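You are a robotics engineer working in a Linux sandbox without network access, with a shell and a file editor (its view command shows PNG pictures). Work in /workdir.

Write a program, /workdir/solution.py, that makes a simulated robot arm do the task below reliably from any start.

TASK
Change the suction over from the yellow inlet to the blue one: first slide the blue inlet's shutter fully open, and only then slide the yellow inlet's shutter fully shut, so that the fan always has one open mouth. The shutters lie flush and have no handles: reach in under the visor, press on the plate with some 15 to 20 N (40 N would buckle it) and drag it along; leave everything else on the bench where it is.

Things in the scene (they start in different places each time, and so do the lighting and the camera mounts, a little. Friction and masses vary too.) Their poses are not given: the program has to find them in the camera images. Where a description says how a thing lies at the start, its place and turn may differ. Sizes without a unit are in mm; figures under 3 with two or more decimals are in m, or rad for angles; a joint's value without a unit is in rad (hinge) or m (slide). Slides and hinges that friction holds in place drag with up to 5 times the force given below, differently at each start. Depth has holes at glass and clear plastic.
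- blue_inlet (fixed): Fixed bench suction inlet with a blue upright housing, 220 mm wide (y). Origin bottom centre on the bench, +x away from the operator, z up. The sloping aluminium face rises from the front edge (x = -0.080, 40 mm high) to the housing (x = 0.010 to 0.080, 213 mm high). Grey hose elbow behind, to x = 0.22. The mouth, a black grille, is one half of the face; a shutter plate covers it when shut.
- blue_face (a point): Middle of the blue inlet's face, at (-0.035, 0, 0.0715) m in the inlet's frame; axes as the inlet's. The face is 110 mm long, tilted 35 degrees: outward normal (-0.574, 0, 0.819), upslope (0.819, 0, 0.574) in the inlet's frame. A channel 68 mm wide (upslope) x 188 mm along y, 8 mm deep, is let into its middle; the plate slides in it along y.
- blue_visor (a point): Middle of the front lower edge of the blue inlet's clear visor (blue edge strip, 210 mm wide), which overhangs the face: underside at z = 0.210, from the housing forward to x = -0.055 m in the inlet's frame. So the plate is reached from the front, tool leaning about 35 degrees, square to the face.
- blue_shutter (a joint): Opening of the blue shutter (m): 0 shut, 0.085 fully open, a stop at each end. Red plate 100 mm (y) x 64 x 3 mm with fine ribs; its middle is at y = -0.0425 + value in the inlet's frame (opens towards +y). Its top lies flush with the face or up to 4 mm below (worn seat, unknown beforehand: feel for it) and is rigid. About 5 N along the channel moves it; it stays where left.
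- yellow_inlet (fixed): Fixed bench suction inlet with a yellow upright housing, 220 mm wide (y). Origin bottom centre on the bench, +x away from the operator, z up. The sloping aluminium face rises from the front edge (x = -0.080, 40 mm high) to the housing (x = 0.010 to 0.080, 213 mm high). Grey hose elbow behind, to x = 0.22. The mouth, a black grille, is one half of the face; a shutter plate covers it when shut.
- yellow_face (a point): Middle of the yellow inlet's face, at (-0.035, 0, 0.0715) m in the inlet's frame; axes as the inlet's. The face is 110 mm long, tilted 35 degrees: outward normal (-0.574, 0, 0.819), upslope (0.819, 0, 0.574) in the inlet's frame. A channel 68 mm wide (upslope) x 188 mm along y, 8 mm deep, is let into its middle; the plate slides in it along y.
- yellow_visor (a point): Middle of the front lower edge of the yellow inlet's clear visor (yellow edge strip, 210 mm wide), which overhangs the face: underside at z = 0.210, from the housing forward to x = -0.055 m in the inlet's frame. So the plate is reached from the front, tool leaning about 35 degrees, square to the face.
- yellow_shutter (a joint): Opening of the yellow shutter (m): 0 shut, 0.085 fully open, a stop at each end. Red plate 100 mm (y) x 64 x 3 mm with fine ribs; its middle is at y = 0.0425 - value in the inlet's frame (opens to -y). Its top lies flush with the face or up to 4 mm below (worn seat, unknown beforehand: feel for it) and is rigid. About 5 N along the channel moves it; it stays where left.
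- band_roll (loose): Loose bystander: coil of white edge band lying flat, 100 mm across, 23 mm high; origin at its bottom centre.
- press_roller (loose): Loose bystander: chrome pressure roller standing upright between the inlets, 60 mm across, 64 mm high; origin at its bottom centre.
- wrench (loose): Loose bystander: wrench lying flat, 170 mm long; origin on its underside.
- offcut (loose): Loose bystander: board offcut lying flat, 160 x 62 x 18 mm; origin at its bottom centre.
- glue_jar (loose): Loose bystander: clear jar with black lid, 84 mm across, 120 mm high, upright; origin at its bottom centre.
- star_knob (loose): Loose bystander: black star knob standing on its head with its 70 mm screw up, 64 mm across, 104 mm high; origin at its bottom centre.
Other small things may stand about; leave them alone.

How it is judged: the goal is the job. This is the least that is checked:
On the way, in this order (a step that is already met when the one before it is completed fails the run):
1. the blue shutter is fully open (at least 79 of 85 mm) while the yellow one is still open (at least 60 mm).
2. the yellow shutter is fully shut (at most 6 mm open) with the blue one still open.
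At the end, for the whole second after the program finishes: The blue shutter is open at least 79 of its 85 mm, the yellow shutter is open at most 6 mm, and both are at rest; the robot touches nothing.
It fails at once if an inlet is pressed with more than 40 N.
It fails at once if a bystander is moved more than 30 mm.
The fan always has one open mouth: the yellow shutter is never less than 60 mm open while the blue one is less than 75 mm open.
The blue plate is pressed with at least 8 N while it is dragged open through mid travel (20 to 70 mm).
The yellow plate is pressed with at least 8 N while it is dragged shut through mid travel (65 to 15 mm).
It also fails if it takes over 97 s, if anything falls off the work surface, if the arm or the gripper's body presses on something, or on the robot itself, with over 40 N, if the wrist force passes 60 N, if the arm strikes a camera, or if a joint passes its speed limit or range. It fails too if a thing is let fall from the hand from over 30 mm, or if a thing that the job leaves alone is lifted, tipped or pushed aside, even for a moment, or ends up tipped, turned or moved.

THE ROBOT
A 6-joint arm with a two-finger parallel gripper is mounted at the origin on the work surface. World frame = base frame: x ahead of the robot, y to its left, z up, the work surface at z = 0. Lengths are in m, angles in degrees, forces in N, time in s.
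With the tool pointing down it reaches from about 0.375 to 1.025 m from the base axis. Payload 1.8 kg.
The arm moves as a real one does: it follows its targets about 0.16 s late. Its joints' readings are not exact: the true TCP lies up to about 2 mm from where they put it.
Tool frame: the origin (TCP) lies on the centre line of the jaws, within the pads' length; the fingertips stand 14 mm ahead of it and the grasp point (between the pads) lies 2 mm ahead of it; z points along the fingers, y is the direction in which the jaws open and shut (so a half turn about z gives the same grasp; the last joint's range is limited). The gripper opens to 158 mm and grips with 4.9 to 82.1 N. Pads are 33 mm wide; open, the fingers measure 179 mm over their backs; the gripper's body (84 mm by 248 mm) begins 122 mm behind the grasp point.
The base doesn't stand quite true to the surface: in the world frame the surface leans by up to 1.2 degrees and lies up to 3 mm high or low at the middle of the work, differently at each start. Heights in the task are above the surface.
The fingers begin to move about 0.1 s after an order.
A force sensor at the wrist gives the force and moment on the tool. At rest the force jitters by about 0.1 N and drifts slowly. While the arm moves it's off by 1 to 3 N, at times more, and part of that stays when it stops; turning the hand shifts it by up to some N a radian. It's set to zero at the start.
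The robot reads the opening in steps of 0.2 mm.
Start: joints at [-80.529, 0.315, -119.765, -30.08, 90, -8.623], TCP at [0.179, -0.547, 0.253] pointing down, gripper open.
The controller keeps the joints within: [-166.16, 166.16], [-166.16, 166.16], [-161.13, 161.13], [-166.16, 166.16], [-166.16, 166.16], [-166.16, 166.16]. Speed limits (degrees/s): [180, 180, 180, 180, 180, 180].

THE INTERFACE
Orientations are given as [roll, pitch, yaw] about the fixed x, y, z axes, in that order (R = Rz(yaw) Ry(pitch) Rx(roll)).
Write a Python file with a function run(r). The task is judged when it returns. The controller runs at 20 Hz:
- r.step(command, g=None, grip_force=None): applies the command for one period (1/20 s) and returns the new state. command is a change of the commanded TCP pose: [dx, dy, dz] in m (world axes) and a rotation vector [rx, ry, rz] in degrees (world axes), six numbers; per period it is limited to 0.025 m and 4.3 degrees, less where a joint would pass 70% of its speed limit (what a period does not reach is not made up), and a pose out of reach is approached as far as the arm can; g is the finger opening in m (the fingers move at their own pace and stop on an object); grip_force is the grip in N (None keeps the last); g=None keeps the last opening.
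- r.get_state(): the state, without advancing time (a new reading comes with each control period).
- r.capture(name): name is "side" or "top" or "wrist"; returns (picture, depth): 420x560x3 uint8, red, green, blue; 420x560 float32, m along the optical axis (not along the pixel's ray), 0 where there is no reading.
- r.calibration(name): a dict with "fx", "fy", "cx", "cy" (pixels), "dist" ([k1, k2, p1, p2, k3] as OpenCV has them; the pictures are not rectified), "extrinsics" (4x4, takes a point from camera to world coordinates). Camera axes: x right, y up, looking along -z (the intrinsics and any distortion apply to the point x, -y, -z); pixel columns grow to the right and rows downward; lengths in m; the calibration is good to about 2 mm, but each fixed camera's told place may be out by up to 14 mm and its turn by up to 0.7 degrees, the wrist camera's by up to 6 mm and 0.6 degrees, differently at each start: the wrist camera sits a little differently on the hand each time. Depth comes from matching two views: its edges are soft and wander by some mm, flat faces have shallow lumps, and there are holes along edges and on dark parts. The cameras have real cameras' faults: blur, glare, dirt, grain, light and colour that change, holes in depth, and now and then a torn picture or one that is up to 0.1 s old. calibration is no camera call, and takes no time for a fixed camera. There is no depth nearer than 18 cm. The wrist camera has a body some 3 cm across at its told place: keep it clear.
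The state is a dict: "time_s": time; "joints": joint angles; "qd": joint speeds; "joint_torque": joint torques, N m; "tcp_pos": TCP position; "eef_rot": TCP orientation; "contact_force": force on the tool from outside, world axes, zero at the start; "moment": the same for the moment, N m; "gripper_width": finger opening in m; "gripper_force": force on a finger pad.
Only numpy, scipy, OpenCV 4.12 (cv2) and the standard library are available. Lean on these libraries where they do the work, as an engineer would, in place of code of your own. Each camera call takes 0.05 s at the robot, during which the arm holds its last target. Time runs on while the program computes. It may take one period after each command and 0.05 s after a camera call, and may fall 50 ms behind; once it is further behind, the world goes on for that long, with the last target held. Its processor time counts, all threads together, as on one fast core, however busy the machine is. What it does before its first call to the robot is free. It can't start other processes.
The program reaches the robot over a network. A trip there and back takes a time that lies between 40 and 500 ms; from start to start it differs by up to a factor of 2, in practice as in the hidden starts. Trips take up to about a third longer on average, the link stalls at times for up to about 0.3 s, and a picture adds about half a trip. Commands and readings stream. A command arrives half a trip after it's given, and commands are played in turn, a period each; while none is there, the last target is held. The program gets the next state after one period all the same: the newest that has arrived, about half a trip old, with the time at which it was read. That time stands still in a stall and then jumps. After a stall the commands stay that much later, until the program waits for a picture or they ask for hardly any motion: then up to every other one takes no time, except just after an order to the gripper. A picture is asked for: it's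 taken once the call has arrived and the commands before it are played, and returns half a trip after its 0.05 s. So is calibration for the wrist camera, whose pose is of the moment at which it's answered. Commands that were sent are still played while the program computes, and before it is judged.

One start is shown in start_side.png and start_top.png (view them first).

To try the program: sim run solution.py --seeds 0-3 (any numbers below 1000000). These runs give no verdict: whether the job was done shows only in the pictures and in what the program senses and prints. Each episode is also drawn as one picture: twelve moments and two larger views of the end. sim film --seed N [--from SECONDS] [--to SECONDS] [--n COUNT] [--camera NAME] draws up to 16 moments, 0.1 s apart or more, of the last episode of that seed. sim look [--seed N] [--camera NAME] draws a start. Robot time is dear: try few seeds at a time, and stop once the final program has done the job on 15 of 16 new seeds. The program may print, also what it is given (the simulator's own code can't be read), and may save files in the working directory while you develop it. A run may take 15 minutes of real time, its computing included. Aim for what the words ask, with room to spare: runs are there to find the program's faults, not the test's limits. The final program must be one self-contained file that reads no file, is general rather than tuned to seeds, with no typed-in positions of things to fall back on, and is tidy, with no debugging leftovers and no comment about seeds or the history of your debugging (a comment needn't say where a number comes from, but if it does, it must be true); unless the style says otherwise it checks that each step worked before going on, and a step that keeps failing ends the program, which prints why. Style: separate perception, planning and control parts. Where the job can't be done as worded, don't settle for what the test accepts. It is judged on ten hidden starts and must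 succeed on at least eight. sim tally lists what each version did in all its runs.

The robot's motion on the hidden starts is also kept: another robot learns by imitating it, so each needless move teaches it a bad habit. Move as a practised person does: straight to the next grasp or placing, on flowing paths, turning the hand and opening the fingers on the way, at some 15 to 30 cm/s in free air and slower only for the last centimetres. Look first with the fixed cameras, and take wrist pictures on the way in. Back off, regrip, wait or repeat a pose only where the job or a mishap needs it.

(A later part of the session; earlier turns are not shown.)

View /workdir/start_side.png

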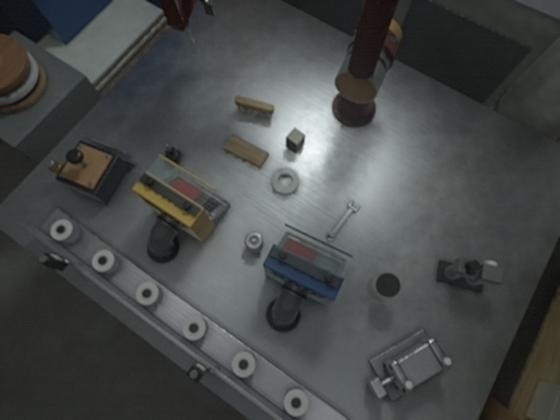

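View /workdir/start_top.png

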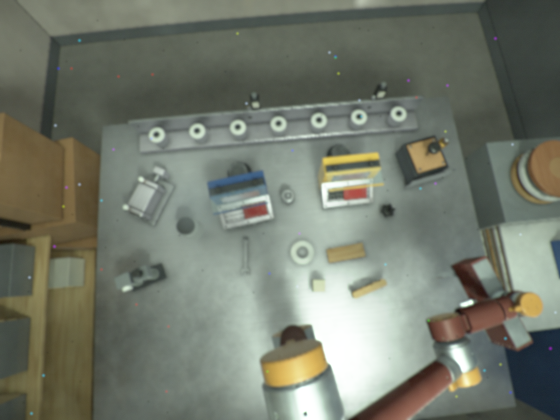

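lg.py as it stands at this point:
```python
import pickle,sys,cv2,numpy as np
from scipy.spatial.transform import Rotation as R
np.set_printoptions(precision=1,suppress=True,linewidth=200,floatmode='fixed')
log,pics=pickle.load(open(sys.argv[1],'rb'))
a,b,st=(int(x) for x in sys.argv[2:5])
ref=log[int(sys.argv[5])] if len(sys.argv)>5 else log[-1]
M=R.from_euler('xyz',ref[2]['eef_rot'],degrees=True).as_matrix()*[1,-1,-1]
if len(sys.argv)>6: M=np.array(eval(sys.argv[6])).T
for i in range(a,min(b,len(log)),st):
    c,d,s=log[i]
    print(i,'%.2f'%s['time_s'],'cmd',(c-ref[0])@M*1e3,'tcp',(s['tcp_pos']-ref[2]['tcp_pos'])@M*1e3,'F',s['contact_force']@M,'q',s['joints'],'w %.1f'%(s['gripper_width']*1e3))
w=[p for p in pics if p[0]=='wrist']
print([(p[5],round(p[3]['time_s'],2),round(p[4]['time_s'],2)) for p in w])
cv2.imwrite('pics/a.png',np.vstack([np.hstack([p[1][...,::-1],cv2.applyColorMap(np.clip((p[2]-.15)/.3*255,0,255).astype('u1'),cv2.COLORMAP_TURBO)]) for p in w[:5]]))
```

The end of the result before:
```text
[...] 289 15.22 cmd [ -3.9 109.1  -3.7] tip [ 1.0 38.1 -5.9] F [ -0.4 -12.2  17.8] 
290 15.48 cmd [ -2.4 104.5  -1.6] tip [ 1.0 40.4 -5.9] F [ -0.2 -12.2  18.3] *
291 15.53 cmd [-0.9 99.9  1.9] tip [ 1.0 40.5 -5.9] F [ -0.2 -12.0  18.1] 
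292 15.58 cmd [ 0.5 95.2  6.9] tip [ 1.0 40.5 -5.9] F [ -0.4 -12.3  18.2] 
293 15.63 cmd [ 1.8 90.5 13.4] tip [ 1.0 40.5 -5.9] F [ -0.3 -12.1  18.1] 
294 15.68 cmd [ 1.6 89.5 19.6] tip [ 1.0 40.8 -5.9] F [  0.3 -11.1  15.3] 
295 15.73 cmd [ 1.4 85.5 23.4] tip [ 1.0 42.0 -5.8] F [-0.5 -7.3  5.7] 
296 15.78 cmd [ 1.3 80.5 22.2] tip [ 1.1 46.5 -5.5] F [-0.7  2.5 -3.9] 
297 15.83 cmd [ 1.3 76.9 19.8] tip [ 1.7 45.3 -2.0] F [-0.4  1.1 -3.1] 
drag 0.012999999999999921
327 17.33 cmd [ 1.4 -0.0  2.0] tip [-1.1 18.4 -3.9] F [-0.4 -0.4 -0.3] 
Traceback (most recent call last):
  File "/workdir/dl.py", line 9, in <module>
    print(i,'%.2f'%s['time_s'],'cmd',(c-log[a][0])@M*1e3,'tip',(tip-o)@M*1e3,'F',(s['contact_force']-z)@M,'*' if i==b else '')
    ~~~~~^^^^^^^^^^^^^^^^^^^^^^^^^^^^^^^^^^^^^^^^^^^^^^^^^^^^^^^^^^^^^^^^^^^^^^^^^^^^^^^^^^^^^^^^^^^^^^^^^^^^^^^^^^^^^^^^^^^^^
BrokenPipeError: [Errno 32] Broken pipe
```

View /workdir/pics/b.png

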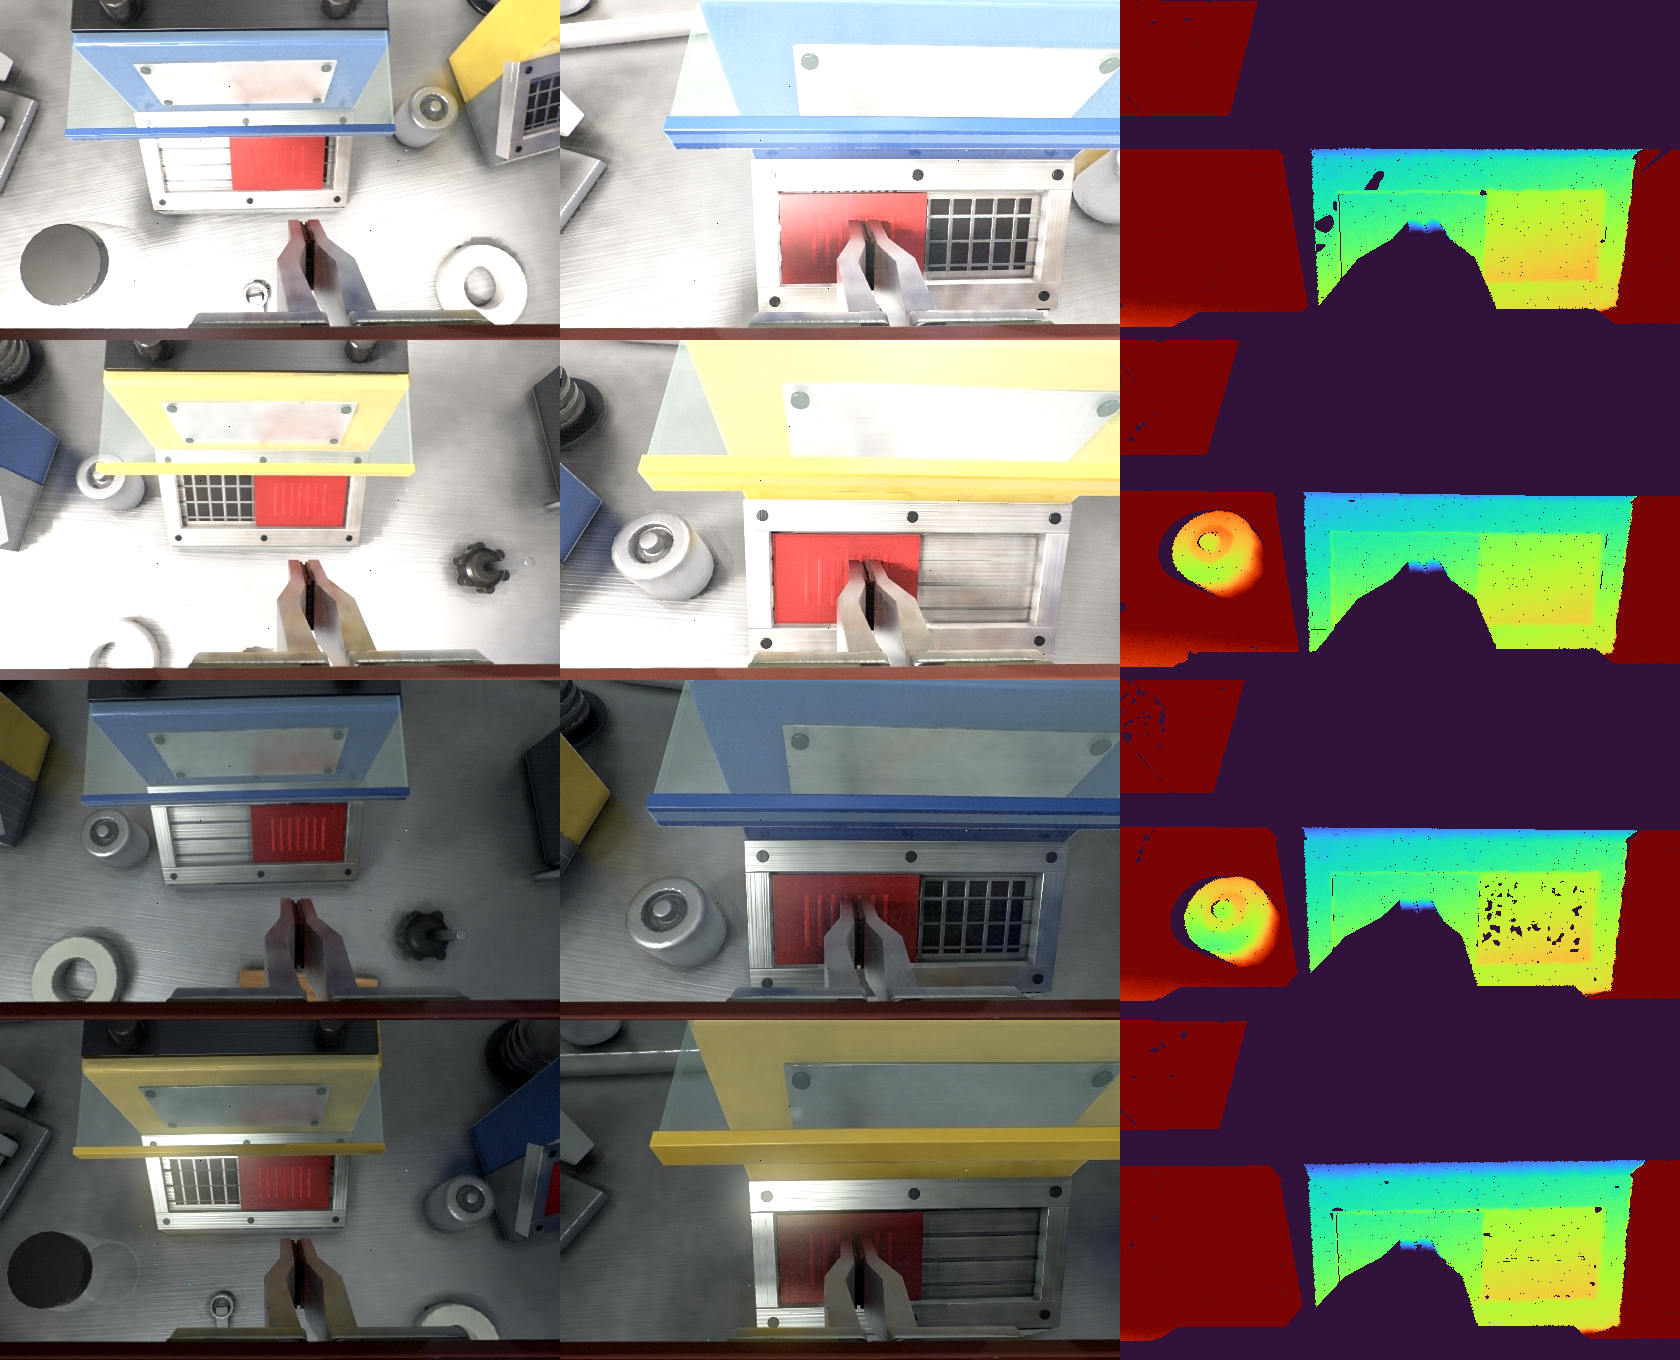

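```bash
cd /workdir; python3 -c "import matplotlib" ; cat > jf.py <<'E'
import pickle,sys,numpy as np,cv2
from scipy.spatial.transform import Rotation as R
def fk(q):
    Z=R.from_euler('z',q[0]);h=Z.apply([0,1,0]);z=np.array([0,0,1.])
    Ra=Z*R.from_euler('y',q[1]);Rb=Z*R.from_euler('y',q[1]-q[2]);Rc=Z*R.from_euler('y',q[1]-q[2]+q[3])
    o2=.3041*z;o3=o2+.4517*Ra.apply(z);o4=o3+.423*Rb.apply(z);o5=o4+.0862*h+.2*Rc.apply(z)
    Rd=Rc*R.from_euler('z',q[4]);t=Rd.apply([0,-1,0]);p=o5+.2913*t
    Re=Rd*R.from_euler('y',-q[5])
    ax=[z,h,-h,h,Rc.apply(z),t];o=[o2,o2,o3,o4,o5,o5]
    return p,Re,np.vstack([np.array([np.cross(a,p-b) for a,b in zip(ax,o)]).T,np.array(ax).T])
def load(f):
    log,pics=pickle.load(open(f,'rb'))
    q=np.radians([-80.529,0.315,-119.765,-30.08,90,-8.623]);p0,Rc,_=fk(q);Qc=[];Te=[]
    for c,d,s in log:
        Rc=R.from_rotvec(d[3:],degrees=True)*Rc
        for k in range(3):
            p,Re,J=fk(q);q=q+np.linalg.solve(J,np.r_[p0+c-p,(Rc*Re.inv()).as_rotvec()])
        Qc.append(q);J=fk(np.radians(s['joints']))[2];tz=J[3:,5]
        Te.append((J[:3]+np.cross(J[3:].T,tz*.014).T).T@s['contact_force'])
    g=lambda k:np.array([l[2][k] for l in log])
    return dict(Qc=np.array(Qc),Q=np.radians(g('joints')),T=g('joint_torque'),Te=np.array(Te),t=g('time_s'),F=g('contact_force'),drags=pics[-1][1])
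if __name__=='__main__':
  cols=[]
  for f,k in(('data/r028.pkl',0),('data/r027.pkl',0)):
    D=load(f);a,b=D['drags'][k][:2];a-=30;b+=20;rows=[]
    for j in range(6):
        im=np.full((260,900,3),255,'u1');x=np.arange(b-a)*3.7
        e=(D['Qc'][a-4:b-4,j]-D['Q'][a:b,j])*1e3;v=np.gradient(D['Qc'][a-4:b-4,j])*1e3
        ts=[3,3,3,10,20,40][j]
        for v_ in(-30,-20,-10,0,10,20,30):cv2.line(im,(0,130-4*v_),(900,130-4*v_),(200,200,200))
        for y,c in((e*4,(0,0,255)),((D['T'][a:b,j]-D['T'][a+25,j])*ts,(255,0,0)),(-(D['Te'][a:b,j]-D['Te'][a+25,j])*ts,(0,160,0)),(v*20,(0,0,0)),(np.gradient(D['Q'][a:b,j])*2e4,(160,160,160))):
            cv2.polylines(im,[np.c_[x,130-y].astype('i4')],False,c,1,cv2.LINE_AA)
        cv2.putText(im,'j%d grid=10mrad=%.1fNm'%(j+1,40/ts),(5,12),0,.45,(0,0,0));rows.append(im)
    cols.append(np.vstack(rows))
  cv2.imwrite('pics/a.png',np.hstack(cols))
E
python3 jf.py
```

View /workdir/pics/a.png

```text
Traceback (most recent call last):
  File "<string>", line 1, in <module>
    import matplotlib
ModuleNotFoundError: No module named 'matplotlib'
```

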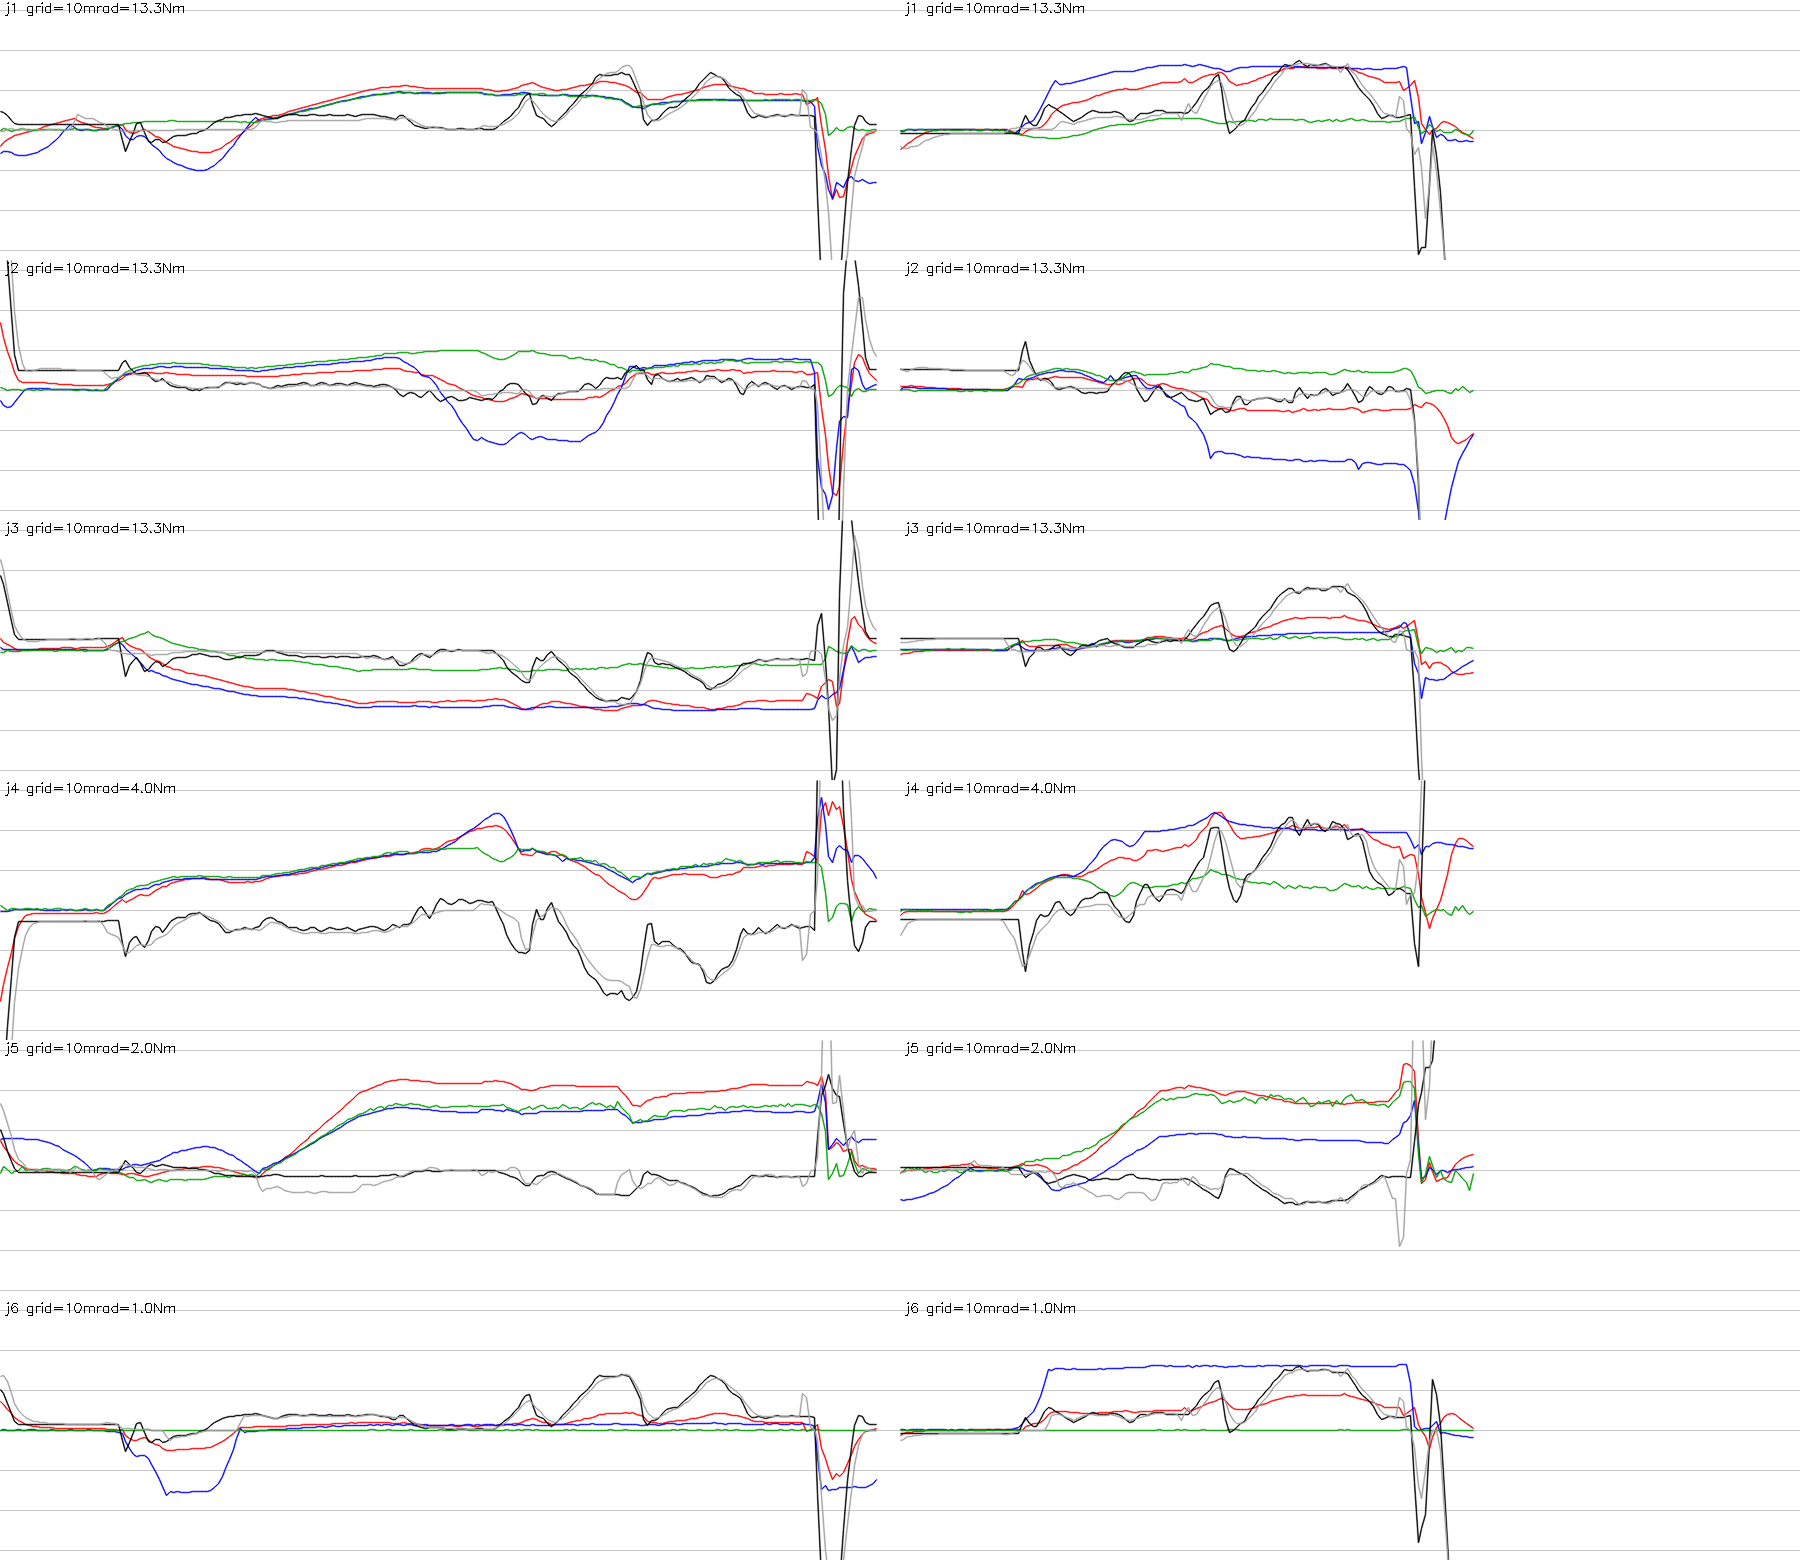

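```bash
cd /workdir; cat > fit.py <<'E'
from jf import *
from scipy.optimize import least_squares
np.set_printoptions(precision=3,suppress=True,linewidth=200)
def simj(p,t,qc,te,q0,sgn0):
    d,tau,kp,ki,kd,f,c=p;c*=1e-3;h=.005
    tt=np.arange(t[0],t[-1],h);u=np.interp(tt-d,t,qc);x=np.interp(tt,t,te);out=np.zeros(len(tt));T=out.copy()
    r=u[0];th=q0;I=sgn0*f-kp*(r-th)
    for i in range(len(tt)):
        r+=(u[i]-r)*h/(tau+h);e=r-th;I+=ki*kp*e*h
        net=kp*e+I+x[i];v=np.sign(net)*max(0,abs(net)-f)/(kd*kp+kp*h);th+=v*h
        out[i]=th+c*x[i];T[i]=kp*e+I-kd*kp*v
    return np.interp(t,tt,out),np.interp(t,tt,T)
segs=[]
for f in('data/r027.pkl','data/r028.pkl'):
    D=load(f)
    for a,b,M,o,z,dist in D['drags']:
        s=slice(a-12,b);Te=D['Te'][s]-D['Te'][a-12:a-4].mean(0)
        segs.append((f,D['t'][s],D['Qc'][s],Te,D['Q'][s],D['T'][s]))
for j,(kp,f0,c) in enumerate(((3000,9,.8),(5000,14,.35),(2000,7,.8),(600,2.7,2.4),(300,.8,6))):
  for name in('data/r027.pkl','data/r028.pkl'):
    def res(p):
        o=[]
        for f,t,qc,te,q,T in segs:
            if f!=name: continue
            sg=np.sign(qc[3,j]-qc[0,j]) if abs(qc[3,j]-qc[0,j])>3e-4 else 0
            a,b=simj(p,t,qc[:,j],te[:,j],q[0,j],sg);r=b-T[:,j];A=np.c_[np.ones(len(t)),q[:,1]-q[0,1]] if j in(1,2,3) else np.ones((len(t),1))
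            r=r-A@np.linalg.lstsq(A,r,rcond=None)[0]
            o+=[(a-q[:,j])[8:]*1e3,r[8:]/f0*2]
        return np.concatenate(o)
    x0=np.array([.15,.03,kp,2,.02,f0,c]);s=least_squares(res,x0,x_scale=x0,bounds=(0,np.inf),max_nfev=25,diff_step=1e-2)
    print(j+1,name,s.x,np.sqrt(np.mean(s.fun**2)).round(2),flush=True)
E
time python3 fit.py
```

```text
1 data/r027.pkl [   0.153    0.    1707.807    0.       0.108    8.31     0.   ] 0.45
1 data/r028.pkl [   0.14     0.    1996.364    0.       0.111   10.469    0.   ] 1.08
2 data/r027.pkl [   0.07     0.    3699.915    0.137    0.029   19.763    0.   ] 0.98
2 data/r028.pkl [   0.       0.066 3556.9      0.151    0.017   16.819    0.   ] 0.89
3 data/r027.pkl [   0.121    0.001 1832.43     0.       0.129    9.509    0.   ] 0.81
3 data/r028.pkl [   0.285    0.    1560.598    2.079    0.       8.131    1.746] 2.24
4 data/r027.pkl [  0.127   0.123 598.739   0.      0.013   2.608   1.711] 0.57
4 data/r028.pkl [   0.093    0.288 1895.652   19.627    0.177    2.162    3.313] 1.65
5 data/r027.pkl [  0.055   0.001 284.772   0.827   0.18    1.002   4.035] 0.66
5 data/r028.pkl [  0.      0.313 674.05    2.552   0.111   0.925   6.464] 1.56

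real	0m12.566s
user	0m13.112s
sys	0m0.050s
```

```bash
cd /workdir; cat > t2.py <<'E'
from jf import *
np.set_printoptions(precision=1,suppress=True,linewidth=220,floatmode='fixed',sign=' ')
D=load('data/e006.pkl') 
for i in [*range(88,112,2),*range(126,150,2),*range(200,216,2),230,*range(240,246)]:
    print(i,'e',(D['Qc'][i-3]-D['Q'][i])[:5]*1e3,'v',(D['Qc'][i-3]-D['Qc'][i-4])[:5]*1e3,'T',D['T'][i][:5],'Te',D['Te'][i][:5])
D=load('data/r028.pkl') 
for i in range(90,212,3):
    print(i,'e',(D['Qc'][i-3]-D['Q'][i])[:5]*1e3,'v',(D['Qc'][i-3]-D['Qc'][i-4])[:5]*1e3,'T',D['T'][i][:5],'Te',D['Te'][i][:5])
E
python3 t2.py
```

```text
88 e [-10.4  21.3   3.2 -17.7  -3.2] v [ -1.3   9.9   1.3 -11.2   0.7] T [-10.2 -15.5  16.7  -8.3  -0.2] Te [ 0.2  1.0 -1.4  0.6  0.2]
90 e [-2.5 -1.4 -0.4  3.1 -1.7] v [-0.8  5.7  0.8 -6.4  0.5] T [ -9.0 -17.1  15.8  -8.2  -0.5] Te [ 0.2  0.9 -0.7  0.5  0.2]
92 e [-1.5  1.7 -0.0 -0.7 -1.3] v [-0.2  1.2  0.2 -1.3  0.1] T [ -9.0 -15.9  15.8  -8.2  -0.7] Te [ 0.2  1.1 -1.1  0.7  0.3]
94 e [-0.5  1.1 -0.1 -0.3 -1.3] v [-0.0 -0.0 -0.0  0.0 -0.0] T [ -9.0 -15.6  15.8  -8.2  -0.8] Te [ 0.1  1.1 -1.1  0.7  0.2]
96 e [-0.0  0.7 -0.1 -0.2 -1.3] v [ 0.0 -0.0  0.0  0.0  0.0] T [ -9.1 -15.5  15.8  -8.2  -1.0] Te [ 0.2  1.0 -0.9  0.6  0.2]
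98 e [ 0.2  0.5 -0.1 -0.2 -1.3] v [-0.0  0.0  0.0 -0.0  0.0] T [ -9.1 -15.5  15.8  -8.2  -1.3] Te [ 0.4  0.9 -0.9  0.5  0.3]
100 e [ 0.3  0.3 -0.1 -0.2 -1.3] v [ 0.0 -0.0  0.0  0.0 -0.0] T [ -9.1 -15.5  15.8  -8.3  -1.5] Te [ 0.3  0.9 -0.9  0.6  0.2]
102 e [ 0.4  0.2 -0.1 -0.2 -0.6] v [ 0.0 -0.0  0.0  0.0  0.0] T [ -9.1 -15.5  15.8  -8.2  -1.3] Te [ 0.3  0.9 -0.9  0.5  0.2]
104 e [ 0.3  0.2 -0.1 -0.2 -0.5] v [ 0.0 -0.0  0.0  0.0 -0.0] T [ -9.1 -15.5  15.8  -8.2  -1.3] Te [ 0.3  0.8 -0.8  0.5  0.3]
106 e [ 0.3  0.1 -0.1 -0.2 -0.3] v [ 0.0  0.0  0.0 -0.0  0.0] T [ -9.1 -15.5  15.8  -8.2  -1.3] Te [ 0.3  0.9 -0.9  0.6  0.2]
108 e [ 0.3  0.1 -0.1 -0.2 -0.2] v [-0.0 -0.0  0.0 -0.0  0.0] T [ -9.1 -15.5  15.8  -8.2  -1.3] Te [ 0.3  0.9 -0.9  0.5  0.2]
110 e [ 0.3  0.1 -0.1 -0.2 -0.1] v [ 0.0 -0.0  0.0  0.0  0.0] T [ -9.1 -15.5  15.8  -8.2  -1.3] Te [ 0.3  0.9 -0.9  0.6  0.3]
126 e [ -2.5  13.1   5.7 -11.0   4.1] v [-2.2 10.6  5.0 -6.2  1.2] T [ -8.3 -27.8  11.9  -8.4   0.2] Te [ 0.1  1.0 -0.6  0.5  0.1]
128 e [-0.9  5.4  2.6 -5.9  2.4] v [-0.5  2.4  1.2 -1.4  0.3] T [ -8.2 -29.2  11.7  -8.4   0.2] Te [ 0.2  1.1 -0.8  0.6  0.2]
130 e [-0.1  1.0  0.4 -1.6  1.2] v [ 0.0 -0.0 -0.0  0.0 -0.0] T [ -8.9 -24.4  12.3  -8.2   0.2] Te [ 0.5  1.0 -0.9  0.5  0.3]
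132 e [-0.1  0.8  0.0 -0.3  0.7] v [-0.0  0.0  0.0 -0.0 -0.0] T [ -8.9 -22.8  12.5  -8.2   0.2] Te [ 0.3  1.1 -0.9  0.6  0.2]
134 e [-0.1  0.7 -0.1 -0.1  0.4] v [-0.0  0.0  0.0  0.0  0.0] T [ -9.4 -20.0  12.8  -8.3   0.2] Te [ 0.2  1.1 -0.8  0.6  0.2]
136 e [-0.8  2.2  0.5 -0.7  0.3] v [-0.3  1.5  0.7 -0.9  0.2] T [-11.1 -21.1  12.5  -8.2   0.2] Te [ 0.4  1.0 -0.8  0.6  0.3]
138 e [-0.6  2.2  0.7 -1.1  0.4] v [-0.3  1.5  0.8 -0.9  0.2] T [ -9.2 -21.9  12.6  -8.2   0.2] Te [ 0.3  1.2 -0.8  0.6  0.3]
140 e [-0.4  2.0  0.7 -1.2  0.2] v [-0.3  1.5  0.8 -0.9  0.2] T [ -9.3 -22.1  12.5  -8.2   0.2] Te [ 0.4  1.1 -1.0  0.6  0.3]
142 e [-0.3  1.9  0.7 -1.2  0.3] v [-0.3  1.5  0.8 -0.8  0.2] T [ -9.2 -22.2  12.4  -8.2   0.2] Te [ 0.4  1.0 -0.8  0.6  0.3]
144 e [-0.2  1.8  0.7 -1.2  0.2] v [-0.3  1.5  0.8 -0.8  0.2] T [ -9.3 -22.3  12.4  -8.3   0.2] Te [ 0.5  0.8 -0.6  0.5  0.3]
146 e [-0.2  1.8  0.7 -1.2  0.2] v [-0.3  1.5  0.8 -0.8  0.2] T [ -9.2 -22.4  12.4  -8.3   0.2] Te [ 0.3  1.1 -1.0  0.6  0.2]
148 e [-0.3  1.8  0.7 -1.2  0.2] v [-0.3  1.5  0.8 -0.8  0.2] T [ -9.2 -22.5  12.3  -8.2   0.2] Te [ 0.5  1.0 -0.7  0.5  0.3]
200 e [-0.4  2.4  1.2 -1.3  0.2] v [-0.3  1.4  0.8 -0.7  0.2] T [ -9.3 -24.5  11.6  -8.2   0.2] Te [ 0.1  0.7 -0.6  0.4  0.1]
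202 e [-0.4  2.4  1.2 -1.3  0.2] v [-0.3  1.4  0.8 -0.6  0.2] T [ -9.3 -24.6  11.5  -8.2   0.2] Te [ 0.2  1.0 -1.0  0.5  0.1]
204 e [-0.6  2.6  1.8 -0.3  0.4] v [-0.3  1.4  0.8 -0.6  0.2] T [ -9.7 -24.0  12.4  -7.7   0.2] Te [ 0.9 -0.2 -1.7  0.0  0.1]
206 e [-1.4  3.3  3.2  1.7  1.2] v [-0.3  1.4  0.8 -0.6  0.2] T [-11.0 -21.8  14.3  -6.9   0.4] Te [ 1.9 -2.2 -3.6 -0.9 -0.2]
208 e [-1.9  2.9  3.9  4.1  1.9] v [ 0.0  0.0 -0.0  0.0  0.0] T [-11.8 -21.4  15.5  -6.2   0.5] Te [ 2.8 -3.6 -4.8 -1.5 -0.2]
210 e [-2.0  2.3  3.9  5.3  2.1] v [-0.0 -0.0  0.0  0.0  0.0] T [-11.7 -20.6  15.9  -6.0   0.5] Te [ 2.9 -3.9 -5.1 -1.7 -0.3]
212 e [-2.0  2.2  3.9  5.5  2.1] v [ 0.0 -0.0 -0.0  0.0  0.0] T [-11.7 -20.3  15.9  -6.0   0.5] Te [ 3.0 -4.1 -5.2 -1.8 -0.3]
214 e [-2.0  2.1  3.9  5.5  2.2] v [ 0.0 -0.0  0.0  0.0  0.0] T [-11.6 -20.3  16.0  -6.0   0.5] Te [ 2.9 -4.0 -5.2 -1.7 -0.4]
230 e [-2.2  2.4  4.1  5.6  2.4] v [ 0.0  0.0  0.0  0.0  0.0] T [-11.9 -19.7  16.2  -6.2   0.6] Te [ 3.1 -4.7 -5.4 -2.1 -0.4]
240 e [ 9.3 -3.7 12.2 20.4  9.2] v [ 2.9 -1.3  1.5  3.6 -1.6] T [  6.2 -47.9  23.4   0.3   0.8] Te [  2.4  -6.7 -11.8  -2.7  -2.3]
241 e [ 9.9 -4.8 12.0 21.5  9.2] v [ 2.9 -1.5  1.4  3.7 -1.6] T [  5.5 -45.8  22.5   0.4   0.8] Te [  2.1  -7.1 -11.1  -2.9  -2.5]
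242 e [ 8.2 -4.4 10.7 19.3  9.6] v [ 0.0 -0.0  0.0  0.0  0.0] T [  5.3 -45.1  21.8   0.1   0.7] Te [  2.2  -6.8 -10.8  -2.8  -2.3]
243 e [ 6.7 -3.8  9.7 16.8 10.9] v [-0.0  0.0 -0.0 -0.0  0.0] T [  6.1 -45.6  22.3   0.3   0.7] Te [  2.3  -6.9 -10.9  -2.8  -2.3]
244 e [ 6.7 -3.8  9.7 16.8 11.0] v [ 0.0 -0.0  0.0  0.0 -0.0] T [  6.2 -45.9  22.3   0.3   0.7] Te [  2.2  -6.7 -11.0  -2.7  -2.3]
245 e [ 6.6 -3.7  9.7 16.6 11.0] v [-0.0  0.0  0.0 -0.0  0.0] T [  6.4 -47.7  21.0   0.3   0.7] Te [  2.2  -6.8 -10.8  -2.8  -2.3]
90 e [ 2.7  2.3  1.1 -1.3 -1.0] v [ 0.3  1.0  0.5 -0.6 -0.1] T [  9.5 -26.1  15.4  -8.3   1.0] Te [ 0.4 -0.1 -0.2  0.0  0.2]
93 e [ 2.7  2.2  1.0 -1.3 -1.4] v [ 0.3  1.0  0.5 -0.6 -0.1] T [  9.4 -26.3  15.3  -8.3   0.6] Te [ 0.2  0.2 -0.4  0.1  0.1]
96 e [ 1.5  2.2  1.1 -1.3 -1.7] v [ 0.3  1.0  0.5 -0.6 -0.1] T [  9.3 -26.3  15.4  -8.3   0.2] Te [ 0.4 -0.0 -0.1  0.0  0.2]
99 e [ 0.8  2.2  1.1 -1.3 -1.2] v [ 0.3  1.0  0.6 -0.6 -0.1] T [  9.2 -26.4  15.3  -8.3   0.1] Te [ 0.3  0.1 -0.4  0.1  0.1]
102 e [ 0.9  2.7  1.9 -0.2 -0.9] v [ 0.3  1.0  0.6 -0.5 -0.1] T [  9.9 -24.6  16.6  -7.8   0.1] Te [-0.6 -2.1 -1.6 -0.6  0.2]
105 e [ 0.0  4.6  1.6 -0.1 -0.7] v [-1.4  1.8 -1.6 -2.8  0.6] T [  9.2 -21.4  17.3  -7.0   0.1] Te [-1.4 -4.7 -3.3 -1.4  0.3]
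108 e [-0.8  4.8  0.1  1.6 -1.0] v [ 0.1  0.8 -0.4 -1.3 -0.0] T [  5.9 -20.4  13.4  -6.4   0.3] Te [-2.0 -6.9 -4.7 -2.1  0.6]
111 e [-0.3  5.1 -1.7  1.8 -1.5] v [-0.4  0.9 -1.1 -1.8  0.2] T [  7.0 -19.2   9.4  -6.1   0.3] Te [-2.3 -8.0 -6.0 -2.4  0.6]
114 e [-1.9  4.6 -3.1  4.1 -0.9] v [-0.4  0.4 -0.5 -0.7  0.2] T [  3.4 -18.9   8.0  -5.8   0.5] Te [-2.4 -8.5 -5.0 -2.7  0.7]
117 e [-3.6  4.5 -4.6  5.4 -0.2] v [-0.4  0.2 -0.6 -0.6  0.2] T [ -0.3 -18.7   6.4  -5.4   0.7] Te [-2.4 -8.8 -3.5 -3.0  0.7]
120 e [-4.6  4.1 -5.4  6.8  0.2] v [-0.3  0.2 -0.4 -0.4  0.1] T [ -2.3 -18.6   5.1  -5.2   0.9] Te [-2.6 -8.8 -2.3 -3.2  0.7]
123 e [-5.3  3.8 -6.0  7.5  0.5] v [-0.2 -0.1 -0.3 -0.1  0.1] T [ -3.8 -18.8   4.2  -5.1   1.1] Te [-2.5 -8.7 -1.4 -3.3  0.6]
126 e [-5.7  3.6 -6.5  7.8  0.8] v [-0.0 -0.0 -0.2 -0.2  0.0] T [ -4.5 -18.9   3.5  -5.2   1.2] Te [-2.4 -8.6 -0.6 -3.3  0.6]
129 e [-5.2  3.7 -7.2  7.2  0.7] v [ 0.3  0.1 -0.3 -0.6 -0.1] T [ -3.5 -19.0   2.9  -5.2   1.2] Te [-2.5 -8.2 -0.1 -3.2  0.5]
132 e [-3.7  3.9 -8.0  6.2  0.2] v [ 0.6  0.4 -0.5 -1.1 -0.2] T [ -0.2 -19.2   2.2  -5.2   1.0] Te [-2.3 -7.8  0.5 -3.2  0.5]
135 e [-1.7  3.9 -8.8  5.9 -0.6] v [ 0.7  0.3 -0.4 -1.0 -0.3] T [  4.1 -19.6   1.4  -5.2   0.7] Te [-2.3 -7.5  1.3 -3.1  0.4]
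138 e [ 0.5  3.7 -9.3  6.2 -1.4] v [ 0.8  0.2 -0.2 -0.8 -0.3] T [  8.8 -19.9   0.7  -5.2   0.4] Te [-2.3 -7.4  2.2 -3.2  0.4]
141 e [ 2.8  3.7 -9.8  6.1 -2.2] v [ 0.8  0.3 -0.2 -0.9 -0.3] T [ 13.2 -20.1   0.1  -5.2  -0.0] Te [-2.0 -7.3  2.6 -3.2  0.5]
144 e [ 3.8  3.5 -9.7  7.4 -0.5] v [ 0.6  0.1 -0.0 -0.4 -0.3] T [ 12.6 -19.7  -0.1  -5.0   0.2] Te [-3.0 -7.7  2.9 -3.4  0.1]
147 e [ 4.3  3.7 -9.7  7.8  1.5] v [ 0.6  0.2 -0.2 -0.6 -0.3] T [ 13.4 -19.3  -0.1  -4.9   0.4] Te [-3.8 -8.0  3.0 -3.6 -0.1]
150 e [  5.3   4.0 -10.1   7.8   3.4] v [ 0.8  0.3 -0.3 -0.9 -0.3] T [ 14.3 -18.9  -0.3  -4.7   0.7] Te [-4.7 -8.3  3.0 -3.7 -0.5]
153 e [  6.1   4.3 -10.6   8.1   5.8] v [ 0.7  0.3 -0.3 -1.0 -0.3] T [ 15.2 -18.5  -0.7  -4.5   1.0] Te [-5.6 -8.8  3.5 -3.9 -0.8]
156 e [  6.9   4.4 -11.1   8.8   8.2] v [ 0.8  0.2 -0.3 -0.8 -0.3] T [ 16.2 -18.3  -1.3  -4.2   1.3] Te [-6.5 -9.1  4.0 -4.1 -1.2]
159 e [  7.6   4.8 -11.7   9.1  10.7] v [ 0.7  0.4 -0.4 -1.1 -0.3] T [ 17.0 -17.8  -1.8  -4.0   1.6] Te [-7.4 -9.5  4.5 -4.3 -1.5]
162 e [  8.4   4.8 -12.3   9.9  13.1] v [ 0.7  0.4 -0.4 -1.0 -0.3] T [ 17.9 -17.5  -2.4  -3.8   1.9] Te [-8.4 -9.9  5.1 -4.6 -1.9]
165 e [  9.2   4.9 -12.8  10.5  15.5] v [ 0.8  0.2 -0.3 -0.9 -0.3] T [ 18.8 -17.2  -3.0  -3.6   2.3] Te [ -9.2 -10.1   5.7  -4.7  -2.2]
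168 e [  9.8   5.2 -13.5  10.9  18.0] v [ 0.7  0.4 -0.4 -1.0 -0.3] T [ 19.6 -16.9  -3.7  -3.4   2.6] Te [-10.0 -10.4   6.4  -4.9  -2.5]
171 e [ 10.6   5.1 -13.6  11.7  19.5] v [ 0.8  0.2 -0.3 -0.8 -0.3] T [ 20.4 -16.6  -3.8  -3.2   2.8] Te [-10.7 -10.9   6.3  -5.1  -2.8]
174 e [ 11.1   5.4 -13.4  12.2  20.8] v [ 0.7  0.3 -0.4 -1.0 -0.3] T [ 21.0 -15.9  -3.5  -3.0   3.0] Te [-11.4 -11.4   6.1  -5.3  -3.0]
177 e [ 11.3   5.6 -13.4  12.7  21.8] v [ 0.6  0.2 -0.4 -0.8 -0.3] T [ 21.4 -15.5  -3.4  -2.8   3.1] Te [-11.9 -12.2   6.1  -5.6  -3.1]
180 e [ 11.8   4.9 -13.8  13.1  22.2] v [ 0.9 -0.4 -0.8 -0.8 -0.4] T [ 21.8 -15.9  -3.5  -2.7   3.1] Te [-12.1 -12.4   6.1  -5.7  -3.1]
183 e [ 11.3   4.5 -13.8  13.6  22.3] v [ 0.4 -0.1 -0.5 -0.6 -0.2] T [ 21.5 -18.1  -3.3  -2.6   3.1] Te [-12.0 -12.1   5.8  -5.6  -3.1]
186 e [ 10.6   3.5 -13.0  15.3  22.2] v [ 0.1 -0.3 -0.1  0.2 -0.0] T [ 21.5 -21.4  -3.4  -2.5   3.1] Te [-11.9 -12.5   6.1  -5.8  -3.0]
189 e [ 10.5   3.2 -13.2  15.2  21.8] v [ 0.1 -0.3 -0.2  0.1 -0.1] T [ 21.5 -23.2  -3.6  -2.5   3.0] Te [-11.9 -12.7   6.4  -5.9  -3.0]
192 e [ 10.4   1.7 -12.8  17.0  21.6] v [ 0.0 -0.4 -0.0  0.3 -0.0] T [ 21.5 -28.8  -3.7  -2.0   3.0] Te [-11.9 -12.9   6.3  -6.0  -3.0]
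195 e [ 10.4   0.6 -12.8  18.1  21.6] v [ 0.1 -0.5  0.0  0.5 -0.0] T [ 21.6 -33.4  -3.7  -1.4   2.9] Te [-12.1 -13.1   6.3  -6.1  -3.0]
198 e [ 10.4  -0.9 -12.7  19.5  21.6] v [ 0.0 -0.4 -0.0  0.4 -0.0] T [ 21.7 -39.3  -3.7  -0.6   2.9] Te [-12.1 -13.2   6.3  -6.1  -3.0]
201 e [ 10.5  -2.3 -12.7  20.8  21.6] v [ 0.1 -0.5  0.0  0.5 -0.0] T [ 21.7 -43.0  -3.7   0.2   2.9] Te [-12.1 -13.2   6.2  -6.1  -3.0]
204 e [ 10.1  -2.9 -12.5  21.2  22.1] v [ 0.0 -0.5 -0.0  0.4 -0.0] T [ 21.0 -43.4  -3.3   1.0   3.0] Te [-11.4 -11.5   6.0  -5.4  -3.0]
207 e [ 10.0  -2.9 -12.7  20.4  22.1] v [ 0.3 -0.1 -0.4 -0.5 -0.1] T [ 20.7 -44.4  -3.2   1.4   3.0] Te [-11.0 -10.1   5.5  -4.7  -3.1]
210 e [ 10.9  -1.9 -14.3  16.6  21.3] v [ 0.8  0.3 -1.1 -1.7 -0.4] T [ 21.0 -43.0  -3.7  -0.2   3.0] Te [-11.0 -11.0   5.9  -5.2  -2.9]
```

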